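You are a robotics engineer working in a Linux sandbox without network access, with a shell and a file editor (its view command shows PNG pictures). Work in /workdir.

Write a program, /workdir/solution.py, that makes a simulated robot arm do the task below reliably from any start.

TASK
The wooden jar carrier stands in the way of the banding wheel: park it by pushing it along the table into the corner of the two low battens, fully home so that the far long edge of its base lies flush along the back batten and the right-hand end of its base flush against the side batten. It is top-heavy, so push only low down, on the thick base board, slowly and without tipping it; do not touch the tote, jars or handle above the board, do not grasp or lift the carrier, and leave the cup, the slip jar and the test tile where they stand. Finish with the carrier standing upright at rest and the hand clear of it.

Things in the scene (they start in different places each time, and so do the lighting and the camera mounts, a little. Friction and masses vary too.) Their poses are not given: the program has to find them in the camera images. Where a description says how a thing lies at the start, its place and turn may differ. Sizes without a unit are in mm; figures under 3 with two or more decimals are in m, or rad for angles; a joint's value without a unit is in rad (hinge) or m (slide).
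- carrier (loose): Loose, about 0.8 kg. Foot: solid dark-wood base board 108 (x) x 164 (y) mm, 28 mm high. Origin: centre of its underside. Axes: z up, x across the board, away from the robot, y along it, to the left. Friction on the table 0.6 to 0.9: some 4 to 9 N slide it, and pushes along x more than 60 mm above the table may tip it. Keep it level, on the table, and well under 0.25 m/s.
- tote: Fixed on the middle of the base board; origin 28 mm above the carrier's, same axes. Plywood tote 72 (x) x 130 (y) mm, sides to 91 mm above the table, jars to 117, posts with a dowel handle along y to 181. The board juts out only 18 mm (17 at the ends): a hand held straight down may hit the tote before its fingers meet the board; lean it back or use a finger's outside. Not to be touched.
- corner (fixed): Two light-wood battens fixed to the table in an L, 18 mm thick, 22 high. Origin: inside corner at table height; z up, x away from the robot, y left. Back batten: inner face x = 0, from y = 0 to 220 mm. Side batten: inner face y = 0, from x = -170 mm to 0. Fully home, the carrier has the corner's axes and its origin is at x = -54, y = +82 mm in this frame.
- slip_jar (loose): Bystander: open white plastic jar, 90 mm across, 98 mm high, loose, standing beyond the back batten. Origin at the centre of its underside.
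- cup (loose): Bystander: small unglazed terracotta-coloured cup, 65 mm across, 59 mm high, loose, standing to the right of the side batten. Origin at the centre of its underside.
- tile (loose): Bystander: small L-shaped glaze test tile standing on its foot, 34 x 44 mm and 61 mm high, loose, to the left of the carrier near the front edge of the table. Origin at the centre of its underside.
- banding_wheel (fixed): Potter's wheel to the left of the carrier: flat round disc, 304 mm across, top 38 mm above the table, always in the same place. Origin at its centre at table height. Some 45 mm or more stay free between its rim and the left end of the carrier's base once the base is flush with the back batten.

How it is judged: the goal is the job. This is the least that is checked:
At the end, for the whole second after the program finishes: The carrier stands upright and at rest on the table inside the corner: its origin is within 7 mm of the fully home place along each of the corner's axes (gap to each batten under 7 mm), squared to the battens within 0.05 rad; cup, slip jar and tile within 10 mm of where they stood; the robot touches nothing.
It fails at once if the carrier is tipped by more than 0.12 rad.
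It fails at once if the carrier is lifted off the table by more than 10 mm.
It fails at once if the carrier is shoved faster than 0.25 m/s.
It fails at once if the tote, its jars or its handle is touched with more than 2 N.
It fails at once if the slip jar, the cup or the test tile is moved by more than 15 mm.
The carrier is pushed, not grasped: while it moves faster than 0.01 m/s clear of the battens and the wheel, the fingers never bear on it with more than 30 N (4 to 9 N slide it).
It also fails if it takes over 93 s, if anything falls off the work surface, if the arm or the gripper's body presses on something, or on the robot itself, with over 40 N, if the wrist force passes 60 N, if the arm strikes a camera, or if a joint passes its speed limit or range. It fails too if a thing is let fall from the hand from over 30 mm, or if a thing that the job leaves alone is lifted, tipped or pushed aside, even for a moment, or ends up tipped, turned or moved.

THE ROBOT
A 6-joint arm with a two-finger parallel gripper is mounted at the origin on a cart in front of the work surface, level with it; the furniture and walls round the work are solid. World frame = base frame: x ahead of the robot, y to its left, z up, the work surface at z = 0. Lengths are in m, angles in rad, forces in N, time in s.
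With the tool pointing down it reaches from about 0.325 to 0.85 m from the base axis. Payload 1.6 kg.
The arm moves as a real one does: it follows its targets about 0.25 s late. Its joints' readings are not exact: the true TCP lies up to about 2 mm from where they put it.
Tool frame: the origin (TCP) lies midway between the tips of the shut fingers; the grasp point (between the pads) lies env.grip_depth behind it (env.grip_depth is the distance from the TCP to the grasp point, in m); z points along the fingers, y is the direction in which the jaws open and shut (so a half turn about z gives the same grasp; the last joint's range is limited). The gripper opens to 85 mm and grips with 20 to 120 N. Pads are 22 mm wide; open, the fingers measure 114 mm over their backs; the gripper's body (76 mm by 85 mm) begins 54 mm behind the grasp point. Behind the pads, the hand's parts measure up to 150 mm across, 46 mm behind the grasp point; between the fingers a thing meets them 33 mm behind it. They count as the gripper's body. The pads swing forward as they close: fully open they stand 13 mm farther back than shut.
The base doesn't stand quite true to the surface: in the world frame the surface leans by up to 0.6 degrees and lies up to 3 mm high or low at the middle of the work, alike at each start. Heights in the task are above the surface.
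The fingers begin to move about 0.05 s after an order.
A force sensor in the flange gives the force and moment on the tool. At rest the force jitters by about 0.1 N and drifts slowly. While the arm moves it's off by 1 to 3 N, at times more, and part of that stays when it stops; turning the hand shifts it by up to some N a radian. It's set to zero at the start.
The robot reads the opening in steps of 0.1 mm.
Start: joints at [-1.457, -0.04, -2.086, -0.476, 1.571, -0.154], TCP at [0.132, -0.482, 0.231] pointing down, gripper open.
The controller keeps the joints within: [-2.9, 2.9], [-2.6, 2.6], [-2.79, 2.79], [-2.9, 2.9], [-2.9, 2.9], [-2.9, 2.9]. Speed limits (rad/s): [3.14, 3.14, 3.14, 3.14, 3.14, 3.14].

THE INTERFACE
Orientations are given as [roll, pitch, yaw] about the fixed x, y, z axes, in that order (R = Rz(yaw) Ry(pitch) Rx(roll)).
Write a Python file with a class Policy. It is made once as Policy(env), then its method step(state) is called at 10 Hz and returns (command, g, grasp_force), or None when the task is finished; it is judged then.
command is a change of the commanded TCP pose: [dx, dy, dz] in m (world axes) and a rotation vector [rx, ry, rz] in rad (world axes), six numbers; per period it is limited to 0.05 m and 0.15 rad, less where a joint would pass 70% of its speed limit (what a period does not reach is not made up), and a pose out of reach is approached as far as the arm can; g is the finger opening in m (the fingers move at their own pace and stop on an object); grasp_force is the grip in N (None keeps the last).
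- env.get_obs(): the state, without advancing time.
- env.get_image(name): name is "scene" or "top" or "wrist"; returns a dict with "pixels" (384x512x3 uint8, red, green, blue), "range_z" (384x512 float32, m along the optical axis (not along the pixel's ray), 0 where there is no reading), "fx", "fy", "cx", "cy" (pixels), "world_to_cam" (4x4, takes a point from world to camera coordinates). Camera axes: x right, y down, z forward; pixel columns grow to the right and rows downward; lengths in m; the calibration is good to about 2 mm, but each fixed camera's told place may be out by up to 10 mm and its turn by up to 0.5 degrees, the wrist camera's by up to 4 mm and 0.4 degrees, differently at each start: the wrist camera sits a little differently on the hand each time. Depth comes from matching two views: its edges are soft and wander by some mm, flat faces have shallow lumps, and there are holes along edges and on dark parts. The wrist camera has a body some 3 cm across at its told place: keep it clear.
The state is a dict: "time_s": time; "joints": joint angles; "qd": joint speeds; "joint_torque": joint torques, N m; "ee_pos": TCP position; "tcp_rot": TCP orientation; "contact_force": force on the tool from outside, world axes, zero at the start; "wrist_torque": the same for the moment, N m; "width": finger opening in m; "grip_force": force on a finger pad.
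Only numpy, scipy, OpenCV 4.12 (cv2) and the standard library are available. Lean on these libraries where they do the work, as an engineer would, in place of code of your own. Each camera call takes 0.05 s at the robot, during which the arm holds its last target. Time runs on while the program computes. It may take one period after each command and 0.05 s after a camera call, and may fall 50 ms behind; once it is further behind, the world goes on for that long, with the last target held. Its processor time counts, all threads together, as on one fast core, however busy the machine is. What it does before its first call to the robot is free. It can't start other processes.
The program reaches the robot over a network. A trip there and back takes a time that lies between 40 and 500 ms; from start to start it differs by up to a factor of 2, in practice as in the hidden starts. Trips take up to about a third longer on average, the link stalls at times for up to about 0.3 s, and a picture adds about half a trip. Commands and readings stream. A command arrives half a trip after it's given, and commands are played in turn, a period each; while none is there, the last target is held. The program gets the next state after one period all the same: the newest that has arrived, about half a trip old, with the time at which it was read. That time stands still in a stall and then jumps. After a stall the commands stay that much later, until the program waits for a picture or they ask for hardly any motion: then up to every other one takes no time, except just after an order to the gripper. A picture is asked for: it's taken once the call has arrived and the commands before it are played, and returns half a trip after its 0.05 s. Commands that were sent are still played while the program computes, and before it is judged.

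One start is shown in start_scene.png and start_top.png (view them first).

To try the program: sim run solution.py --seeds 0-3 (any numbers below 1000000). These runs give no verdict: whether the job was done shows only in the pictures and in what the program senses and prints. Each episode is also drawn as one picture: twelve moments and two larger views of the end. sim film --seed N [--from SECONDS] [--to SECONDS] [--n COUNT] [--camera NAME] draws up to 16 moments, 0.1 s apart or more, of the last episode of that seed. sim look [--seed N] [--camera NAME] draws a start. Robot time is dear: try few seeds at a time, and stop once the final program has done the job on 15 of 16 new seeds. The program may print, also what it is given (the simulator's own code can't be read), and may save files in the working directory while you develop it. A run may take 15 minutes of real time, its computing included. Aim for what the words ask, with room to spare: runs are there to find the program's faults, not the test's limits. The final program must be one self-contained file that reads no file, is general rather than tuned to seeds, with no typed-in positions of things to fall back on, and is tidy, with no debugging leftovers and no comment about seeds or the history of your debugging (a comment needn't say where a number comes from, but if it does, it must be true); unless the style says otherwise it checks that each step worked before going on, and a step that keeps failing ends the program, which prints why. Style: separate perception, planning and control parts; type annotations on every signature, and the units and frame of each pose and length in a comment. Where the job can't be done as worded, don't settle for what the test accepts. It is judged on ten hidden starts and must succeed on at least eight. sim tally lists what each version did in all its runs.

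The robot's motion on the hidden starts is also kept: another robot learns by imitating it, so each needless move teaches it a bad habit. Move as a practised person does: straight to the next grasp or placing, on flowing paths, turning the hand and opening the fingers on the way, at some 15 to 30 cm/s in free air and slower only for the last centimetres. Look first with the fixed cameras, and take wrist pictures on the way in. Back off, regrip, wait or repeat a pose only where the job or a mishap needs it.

View /workdir/start_scene.png

View /workdir/start_top.png

```bash
cd /workdir; ls -la; sim --help; nproc; python3 -V
```

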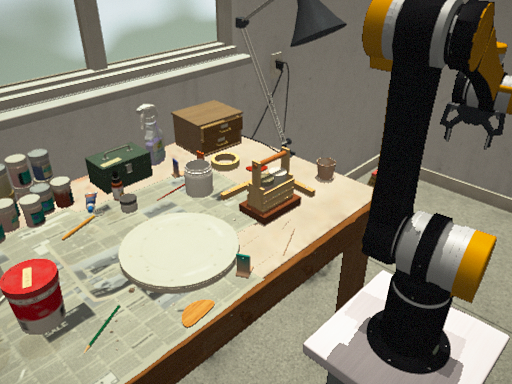

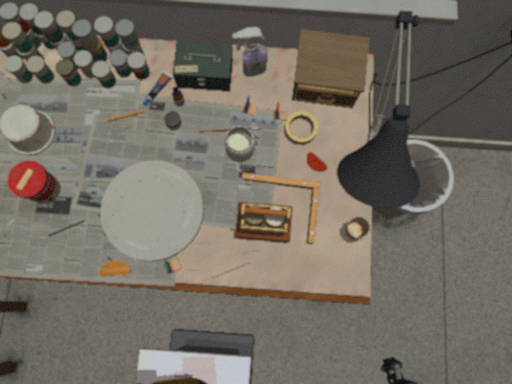

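```text
total 684
drwxr-xr-x  3 agent agent   4096 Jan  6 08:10 .
drwxr-xr-x 23 root  root    4096 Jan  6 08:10 ..
drwxr-xr-x  2 agent agent   4096 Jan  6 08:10 pics
-rw-r--r--  1 agent agent 357182 Jan  1  1970 start_scene.png
-rw-r--r--  1 agent agent 326029 Jan  1  1970 start_top.png
usage: sim [-h] {run,look,film,tally} ...

positional arguments:
  {run,look,film,tally}

options:
  -h, --help            show this help message and exit
4
Python 3.13.15
```

```bash
cd /workdir; sim run --help; sim look --help; sim film --help; ls pics
mkdir -p dev; cat > dev/grab.py <<'E'
import numpy as np, pickle, time, os
class Policy:
    def __init__(s, env):
        s.env=env
        d={'obs':env.get_obs(),'gd':env.grip_depth}
        for n in ['top','scene','wrist']:
            d[n]=env.get_image(n)
        print(d['obs'], d['gd'], [a for a in dir(env) if not a.startswith('_')])
        for n in ['top','scene','wrist']:
            print(n,{k:v for k,v in d[n].items() if k not in('pixels','range_z')})
        i=0
        while os.path.exists(f'/workdir/dev/g{i}.pkl'): i+=1
        pickle.dump(d,open(f'/workdir/dev/g{i}.pkl','wb'))
    def step(s,st): return None
E
sim run dev/grab.py --seeds 0-3; ls dev pics
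```

```text
usage: sim run [-h] [--seeds SEEDS] [--film] program

positional arguments:
  program

options:
  -h, --help     show this help message and exit
  --seeds SEEDS
  --film
usage: sim look [-h] [--seed SEED] [--camera CAMERA]

options:
  -h, --help       show this help message and exit
  --seed SEED
  --camera CAMERA
usage: sim film [-h] [--seed SEED] [--from START] [--to STOP] [--n N]
                [--camera CAMERA]

options:
  -h, --help       show this help message and exit
  --seed SEED
  --from START
  --to STOP
  --n N
  --camera CAMERA
seed 0: ran (2.25 s)
  peaks (forces smoothed over 0.04 s; joint_speed as a share of its limit): {'wrist_N': 0.04, 'joint_speed': 0.0}
  printed:
    {'time_s': 0.0, 'joints': array([-1.45564865, -0.03799023, -2.08869449, -0.47341168,  1.57249811,
           -0.15380851]), 'qd': array([ 7.58514406e-04, -7.21699090e-04, -1.00456825e-03, -1.16157431e-03,
           -1.51769274e-03,  4.52946355e-05]), 'joint_torque': array([-5.07610655e-02, -1.50844539e+01,  1.65242750e+01, -4.29897242e+00,
           -1.11785060e-02,  1.21579889e-02]), 'ee_pos': array([ 0.13306927, -0.48053388,  0.22873236]), 'tcp_rot': array([-3.1389157 ,  0.00615885, -1.30183743]), 'contact_force': array([0., 0., 0.]), 'wrist_torque': array([-7.41473489e-05, -1.04327689e-03,  6.31089039e-04]), 'grip_force': 0.0, 'width': 0.085436} 0.0187 ['PlanningError', 'get_image', 'get_obs', 'grip_depth']
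    top {'fx': 449.39380278432174, 'fy': 449.39380278432174, 'cx': 250.1086705800327, 'cy': 202.24417699449455, 'world_to_cam': array([[-7.41541423e-03, -9.99972479e-01,  2.30381966e-04,
            -1.25143737e-01],
           [-9.78462538e-01,  7.20837594e-03, -2.06298573e-01,
             5.83811944e-01],
           [ 2.06291235e-01, -1.75520950e-03, -9.78489063e-01,
             1.24278926e+00],
           [ 0.00000000e+00,  0.00000000e+00,  0.00000000e+00,
             1.00000000e+00]])}
    scene {'fx': 438.0472233441204, 'fy': 438.0472233441204, 'cx': 250.21337111690357, 'cy': 188.18438273656963, 'world_to_cam': array([[-0.75617495, -0.65379437, -0.02742938,  0.30834129],
           [-0.32150407,  0.40770555, -0.85464104,  0.2776335 ],
           [ 0.56994261, -0.63743949, -0.51849428,  0.91390089],
           [ 0.        ,  0.        ,  0.        ,  1.        ]])}
    wrist {'fx': 384.64963799826705, 'fy': 384.64963799826705, 'cx': 256.9403403587687, 'cy': 198.67853765679723, 'world_to_cam': array([[-0.96431568, -0.26473403, -0.00334184,  0.020098  ],
           [-0.25504392,  0.92548334,  0.28005926,  0.44146623],
           [-0.0710484 ,  0.27091785, -0.9599769 ,  0.51533203],
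           [ 0.        ,  0.        ,  0.        ,  1.        ]])}
seed 1: ran (2.77 s)
  peaks (forces smoothed over 0.04 s; joint_speed as a share of its limit): {'wrist_N': 0.04, 'joint_speed': 0.0}
  printed:
    {'time_s': 0.0, 'joints': array([-1.45564464, -0.03798655, -2.08870009, -0.47341568,  1.57249925,
           -0.15379789]), 'qd': array([-0.00049503,  0.00016196, -0.00073721, -0.00048258,  0.00197052,
            0.00162697]), 'joint_torque': array([ -0.04415793, -15.12438306,  16.53934562,  -4.2944504 ,
             0.02246963,   0.02833388]), 'ee_pos': array([ 0.1330713 , -0.48053202,  0.22872852]), 'tcp_rot': array([-3.13891384,  0.00616392, -1.30184403]), 'contact_force': array([0., 0., 0.]), 'wrist_torque': array([0.01209217, 0.00806098, 0.00455646]), 'grip_force': 0.0, 'width': 0.085436} 0.0187 ['PlanningError', 'get_image', 'get_obs', 'grip_depth']
    top {'fx': 449.39380278432174, 'fy': 449.39380278432174, 'cx': 250.1086705800327, 'cy': 202.24417699449455, 'world_to_cam': array([[-1.88741045e-02, -9.99821849e-01,  1.97872956e-04,
            -1.30755082e-01],
           [-9.83002184e-01,  1.85204425e-02, -1.82657326e-01,
             5.48798242e-01],
           [ 1.82621120e-01, -3.64200300e-03, -9.83176618e-01,
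             1.24958963e+00],
           [ 0.00000000e+00,  0.00000000e+00,  0.00000000e+00,
             1.00000000e+00]])}
    scene {'fx': 438.0472233441204, 'fy': 438.0472233441204, 'cx': 250.21337111690357, 'cy': 188.18438273656963, 'world_to_cam': array([[-0.72925591, -0.68416315, -0.01032423,  0.34817659],
           [-0.34740331,  0.38321528, -0.85583701,  0.28760213],
           [ 0.58948855, -0.62053753, -0.51714255,  0.90649347],
           [ 0.        ,  0.        ,  0.        ,  1.        ]])}
    wrist {'fx': 384.64963799826705, 'fy': 384.64963799826705, 'cx': 256.9403403587687, 'cy': 198.67853765679723, 'world_to_cam': array([[-0.96431569, -0.264734  , -0.00334167,  0.02009748],
           [-0.25504377,  0.92548309,  0.28006023,  0.44146501],
           [-0.07104881,  0.27091875, -0.95997661,  0.51533442],
           [ 0.        ,  0.        ,  0.        ,  1.        ]])}
seed 2: ran (2.47 s)
  peaks (forces smoothed over 0.04 s; joint_speed as a share of its limit): {'wrist_N': 0.04, 'joint_speed': 0.0}
  printed:
    {'time_s': 0.0, 'joints': array([-1.45563924, -0.03798641, -2.08869751, -0.47341206,  1.57249488,
           -0.15379467]), 'qd': array([-0.00072108, -0.00096981,  0.00196348,  0.0002469 ,  0.00109217,
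           -0.00128761]), 'joint_torque': array([-5.06516776e-02, -1.51512239e+01,  1.65230850e+01, -4.29957944e+00,
           -8.41554297e-03, -2.19559282e-02]), 'ee_pos': array([ 0.13307295, -0.48053159,  0.22872903]), 'tcp_rot': array([-3.13891799,  0.00616576, -1.30184185]), 'contact_force': array([0., 0., 0.]), 'wrist_torque': array([-0.00018563,  0.00175673,  0.00132474]), 'grip_force': 0.0, 'width': 0.085436} 0.0187 ['PlanningError', 'get_image', 'get_obs', 'grip_depth']
    top {'fx': 449.39380278432174, 'fy': 449.39380278432174, 'cx': 250.1086705800327, 'cy': 202.24417699449455, 'world_to_cam': array([[-0.02948427, -0.99951307, -0.01021314, -0.12301495],
           [-0.97866493,  0.03094477, -0.2031191 ,  0.57323211],
           [ 0.20333624,  0.00400642, -0.97910077,  1.27355684],
           [ 0.        ,  0.        ,  0.        ,  1.        ]])}
    scene {'fx': 438.0472233441204, 'fy': 438.0472233441204, 'cx': 250.21337111690357, 'cy': 188.18438273656963, 'world_to_cam': array([[-0.73543826, -0.67757593, -0.00462948,  0.30961671],
           [-0.35069022,  0.38646605, -0.85303011,  0.28563308],
           [ 0.5797818 , -0.62572746, -0.52184117,  0.91809188],
           [ 0.        ,  0.        ,  0.        ,  1.        ]])}
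    wrist {'fx': 384.64963799826705, 'fy': 384.64963799826705, 'cx': 256.9403403587687, 'cy': 198.67853765679723, 'world_to_cam': array([[-0.96431566, -0.26473409, -0.00334157,  0.02009341],
           [-0.25504386,  0.92548318,  0.28005983,  0.44146134],
           [-0.07104881,  0.27091833, -0.95997673,  0.51533786],
           [ 0.        ,  0.        ,  0.        ,  1.        ]])}
seed 3: ran (2.11 s)
  peaks (forces smoothed over 0.04 s; joint_speed as a share of its limit): {'wrist_N': 0.04, 'joint_speed': 0.0}
  printed:
    {'time_s': 0.0, 'joints': array([-1.45564313, -0.03798713, -2.08870152, -0.47341252,  1.57250465,
           -0.15380001]), 'qd': array([-0.00101961,  0.00074812,  0.00100912,  0.00060774, -0.00036432,
           -0.00086192]), 'joint_torque': array([-7.61371109e-02, -1.51963191e+01,  1.65162251e+01, -4.26541781e+00,
            5.95337117e-03, -4.38860562e-03]), 'ee_pos': array([ 0.13307307, -0.48053045,  0.22872745]), 'tcp_rot': array([-3.13890787,  0.00616705, -1.3018404 ]), 'contact_force': array([0., 0., 0.]), 'wrist_torque': array([-0.0095195 ,  0.00149101,  0.00725695]), 'grip_force': 0.0, 'width': 0.085436} 0.0187 ['PlanningError', 'get_image', 'get_obs', 'grip_depth']
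    top {'fx': 449.39380278432174, 'fy': 449.39380278432174, 'cx': 250.1086705800327, 'cy': 202.24417699449455, 'world_to_cam': array([[-1.21232037e-02, -9.99920859e-01, -3.36221206e-03,
            -1.37601729e-01],
           [-9.81825013e-01,  1.25405715e-02, -1.89373646e-01,
             5.66207159e-01],
           [ 1.89400823e-01,  1.00528861e-03, -9.81899342e-01,
             1.27253609e+00],
           [ 0.00000000e+00,  0.00000000e+00,  0.00000000e+00,
             1.00000000e+00]])}
    scene {'fx': 438.0472233441204, 'fy': 438.0472233441204, 'cx': 250.21337111690357, 'cy': 188.18438273656963, 'world_to_cam': array([[-0.72329672, -0.69033935,  0.01653626,  0.321813  ],
           [-0.36504053,  0.36192116, -0.85776365,  0.30602593],
           [ 0.58616318, -0.62645404, -0.51377823,  0.91794658],
           [ 0.        ,  0.        ,  0.        ,  1.        ]])}
    wrist {'fx': 384.64963799826705, 'fy': 384.64963799826705, 'cx': 256.9403403587687, 'cy': 198.67853765679723, 'world_to_cam': array([[-0.96431566, -0.26473408, -0.00334168,  0.02009657],
           [-0.2550439 ,  0.92548328,  0.28005947,  0.4414646 ],
           [-0.07104862,  0.27091801, -0.95997684,  0.515333  ],
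           [ 0.        ,  0.        ,  0.        ,  1.        ]])}
4 run
dev:
g0.pkl
g1.pkl
g2.pkl
g3.pkl
grab.py

pics:
```

```bash
cd /workdir; cat > dev/viz.py <<'E'
import numpy as np, pickle, cv2, sys
def cloud(im):
    z=im['range_z']; v,u=np.mgrid[:z.shape[0],:z.shape[1]]
    p=np.stack([(u-im['cx'])/im['fx']*z,(v-im['cy'])/im['fy']*z,z],-1)
    T=np.linalg.inv(im['world_to_cam'])
    return p@T[:3,:3].T+T[:3,3]
rows=[]
for i in range(4):
    d=pickle.load(open(f'dev/g{i}.pkl','rb'))
    r=[]
    for n,(a,b,c,e) in [('top',(130,290,200,380)),('scene',(110,270,170,350))]:
        im=d[n]; P=cloud(im)
        h=cv2.applyColorMap(np.clip((P[...,2]+.015)/.08*255,0,255).astype(np.uint8),cv2.COLORMAP_TURBO); h[im['range_z']==0]=0
        r+=[cv2.resize(x[a:b,c:e],None,fx=2.6,fy=2.6,interpolation=cv2.INTER_NEAREST) for x in (im['pixels'][...,::-1],h)]
        print(n,np.linalg.inv(im['world_to_cam'])[:3,3])
    rows.append(np.hstack(r))
cv2.imwrite('dev/v.png',np.vstack(rows))
from scipy.spatial.transform import Rotation as R
o=d['obs']; T=np.eye(4); T[:3,:3]=R.from_euler('xyz',o['tcp_rot']).as_matrix(); T[:3,3]=o['ee_pos']
print(np.round(np.linalg.inv(T)@np.linalg.inv(d['wrist']['world_to_cam']),4))
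cv2.imwrite('dev/w.png',d['wrist']['pixels'][...,::-1])
E
python3 dev/viz.py
```

View /workdir/dev/v.png

View /workdir/dev/w.png

```text
top [ 0.31322879 -0.14597067  1.35626442]
scene [-0.19358833  0.68645426  0.7287973 ]
top [ 0.31393359 -0.12716727  1.3365241 ]
scene [-0.1984508   0.6709556   0.71958697]
top [ 0.2984149  -0.14579599  1.36211851]
scene [-0.20442027  0.67387664  0.72418512]
top [ 0.30880053 -0.13634476  1.3288352 ]
scene [-0.18054375  0.69050929  0.71852155]
[[-1.000e-03 -9.617e-01 -2.741e-01  6.860e-02]
 [ 1.000e+00 -8.000e-04 -9.000e-04 -1.810e-02]
 [ 7.000e-04 -2.741e-01  9.617e-01 -1.428e-01]
 [ 0.000e+00  0.000e+00  0.000e+00  1.000e+00]]
```

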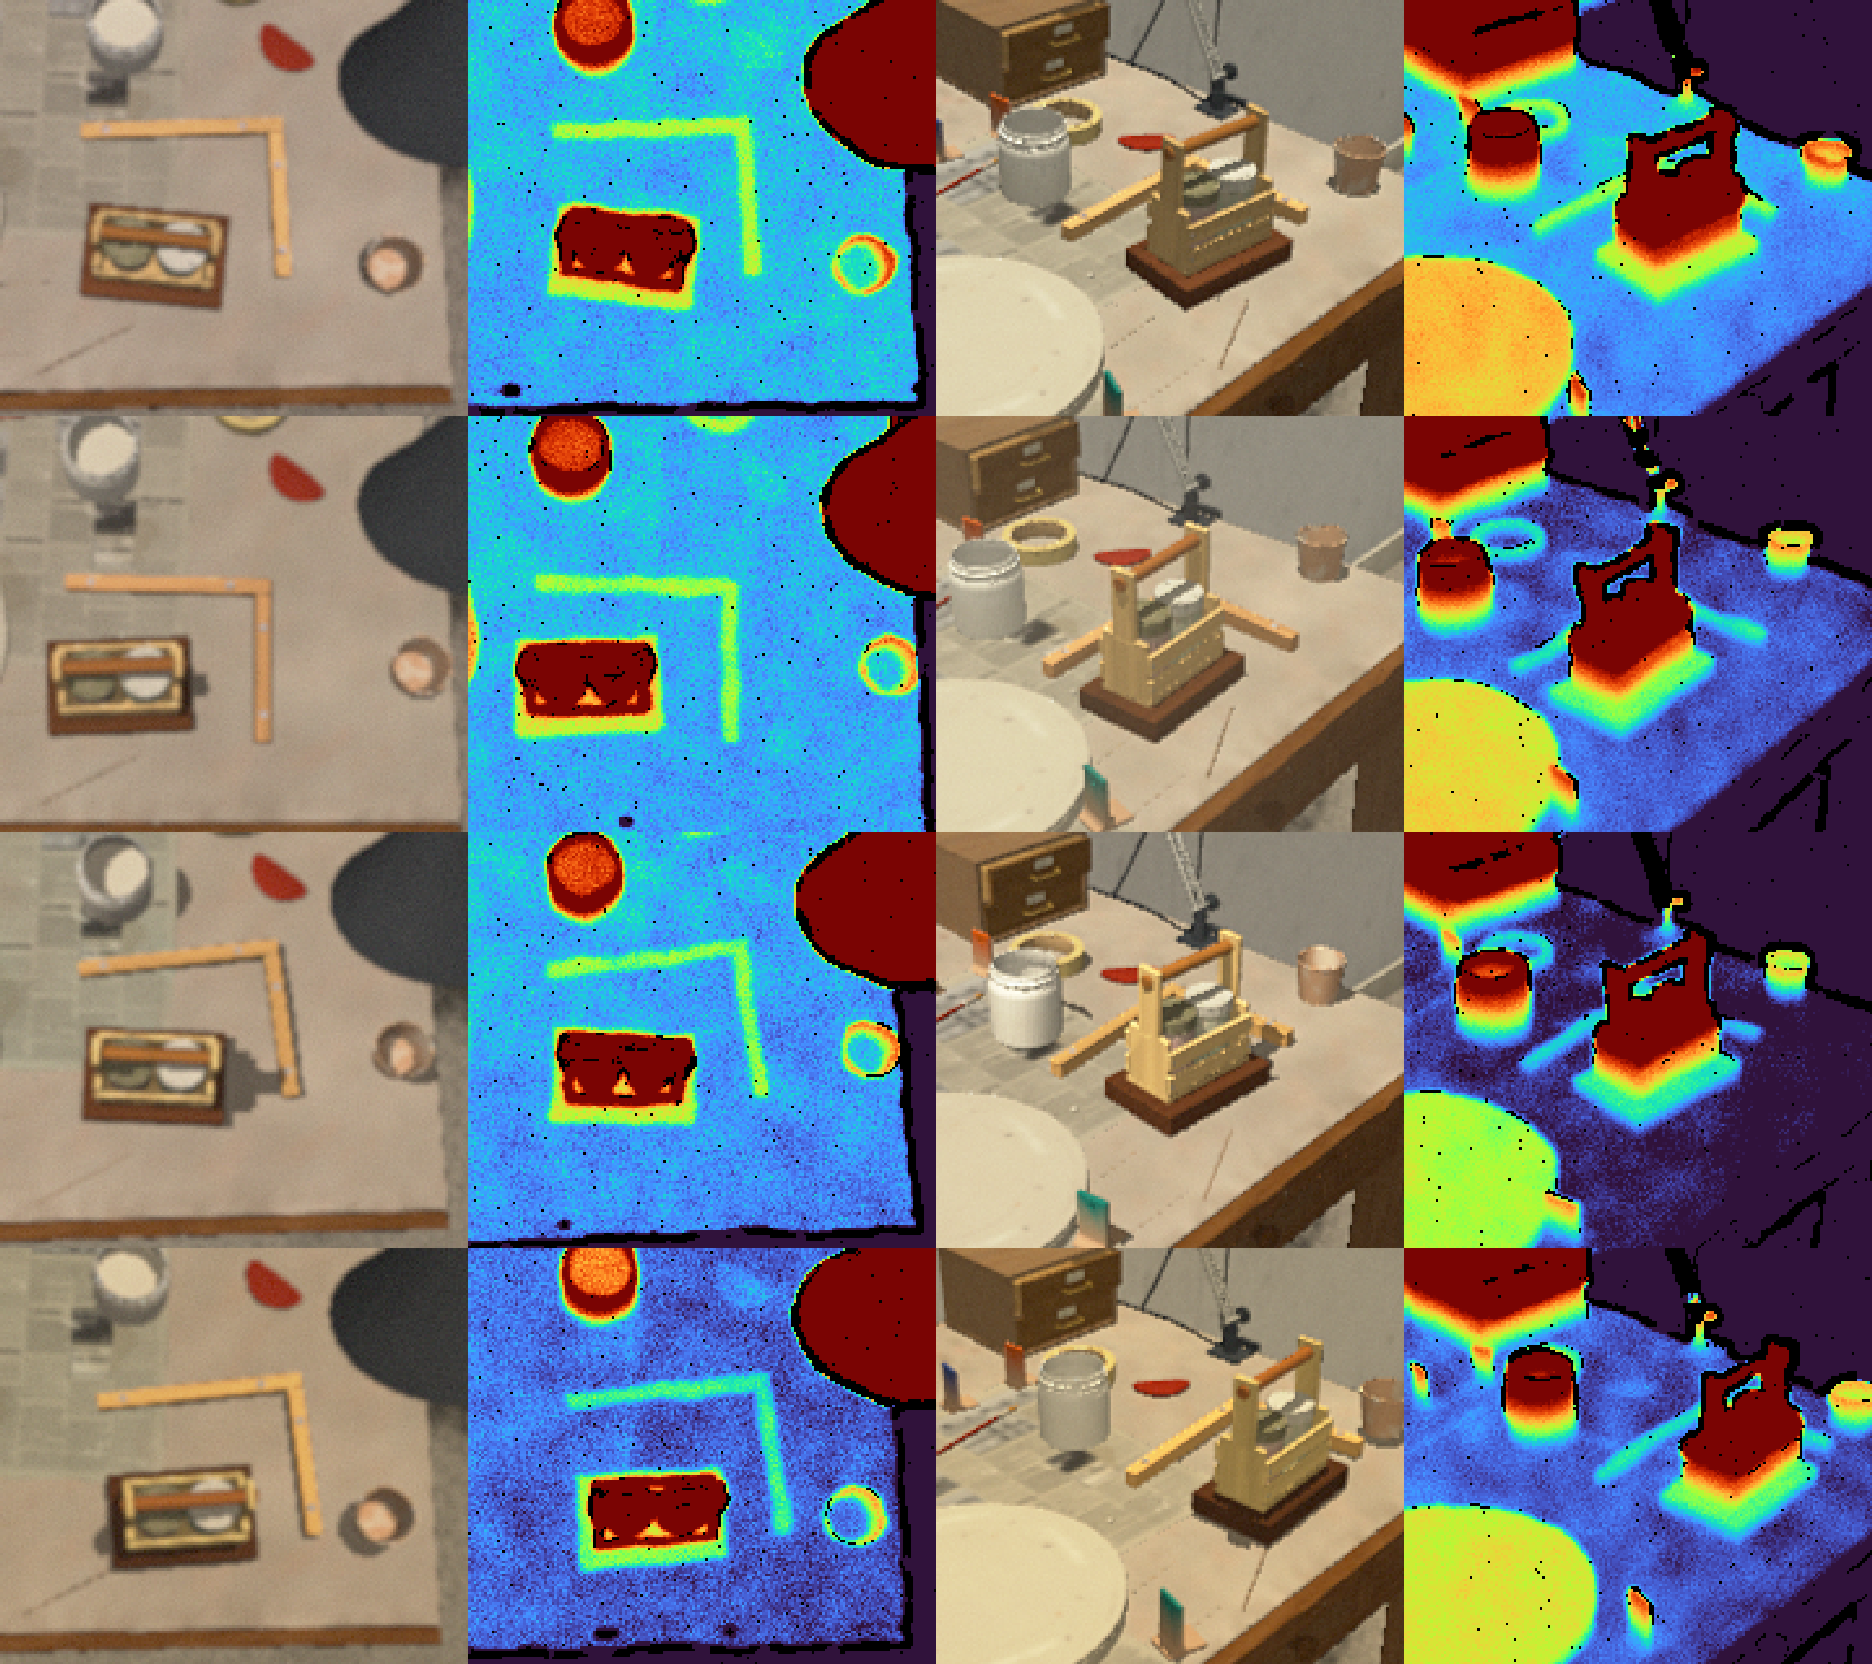

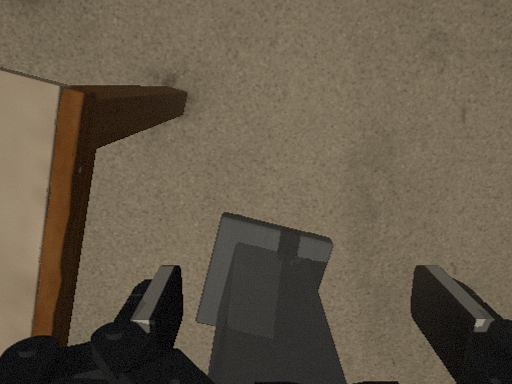

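```bash
cd /workdir; sed -i '/print(/d; /for n in \[.top.,.scene.,.wrist.\]:$/{x;s/^/x/;/^xx$/{x;d};x}' dev/grab.py; cat dev/grab.py; sim run dev/grab.py --seeds 4-11 | grep -c ran
cat > dev/viz2.py <<'E'
import numpy as np, pickle, cv2
exec(open('dev/viz.py').read().split('rows=')[0])
t=[]
for i in range(12):
    d=pickle.load(open(f'dev/g{i}.pkl','rb')); im=d['top']
    t.append(cv2.resize(im['pixels'][110:310,130:400,::-1],None,fx=1.7,fy=1.7))
cv2.imwrite('dev/v.png',np.vstack([np.hstack(t[i:i+4]) for i in (0,4,8)]))
P=cloud(im).reshape(-1,3); m=(P[:,2]>.3)&(P[:,0]>.35)&(P[:,0]<.75)&(P[:,1]<0)&(im['range_z'].ravel()>0)
print('lamp',np.percentile(P[m],[1,50,99],axis=0))
m=(abs(P[:,2]-.038)<.008)&(P[:,0]>.35)&(P[:,0]<.72)&(P[:,1]>-0.03)&(P[:,1]<.35)
print('wheel',np.percentile(P[m],[.5,50,99.5],axis=0))
E
python3 dev/viz2.py
```

View /workdir/dev/v.png

```text
import numpy as np, pickle, time, os
class Policy:
    def __init__(s, env):
        s.env=env
        d={'obs':env.get_obs(),'gd':env.grip_depth}
        for n in ['top','scene','wrist']:
            d[n]=env.get_image(n)
        i=0
        while os.path.exists(f'/workdir/dev/g{i}.pkl'): i+=1
        pickle.dump(d,open(f'/workdir/dev/g{i}.pkl','wb'))
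    def step(s,st): return None
8
lamp [[ 0.4944135  -0.45716785  0.45638341]
 [ 0.55716695 -0.37994072  0.53220787]
 [ 0.64410079 -0.31705966  0.62682846]]
wheel [[0.40352731 0.01316957 0.03024333]
 [0.5461429  0.15845286 0.03678459]
 [0.69471458 0.30364132 0.04417325]]
```

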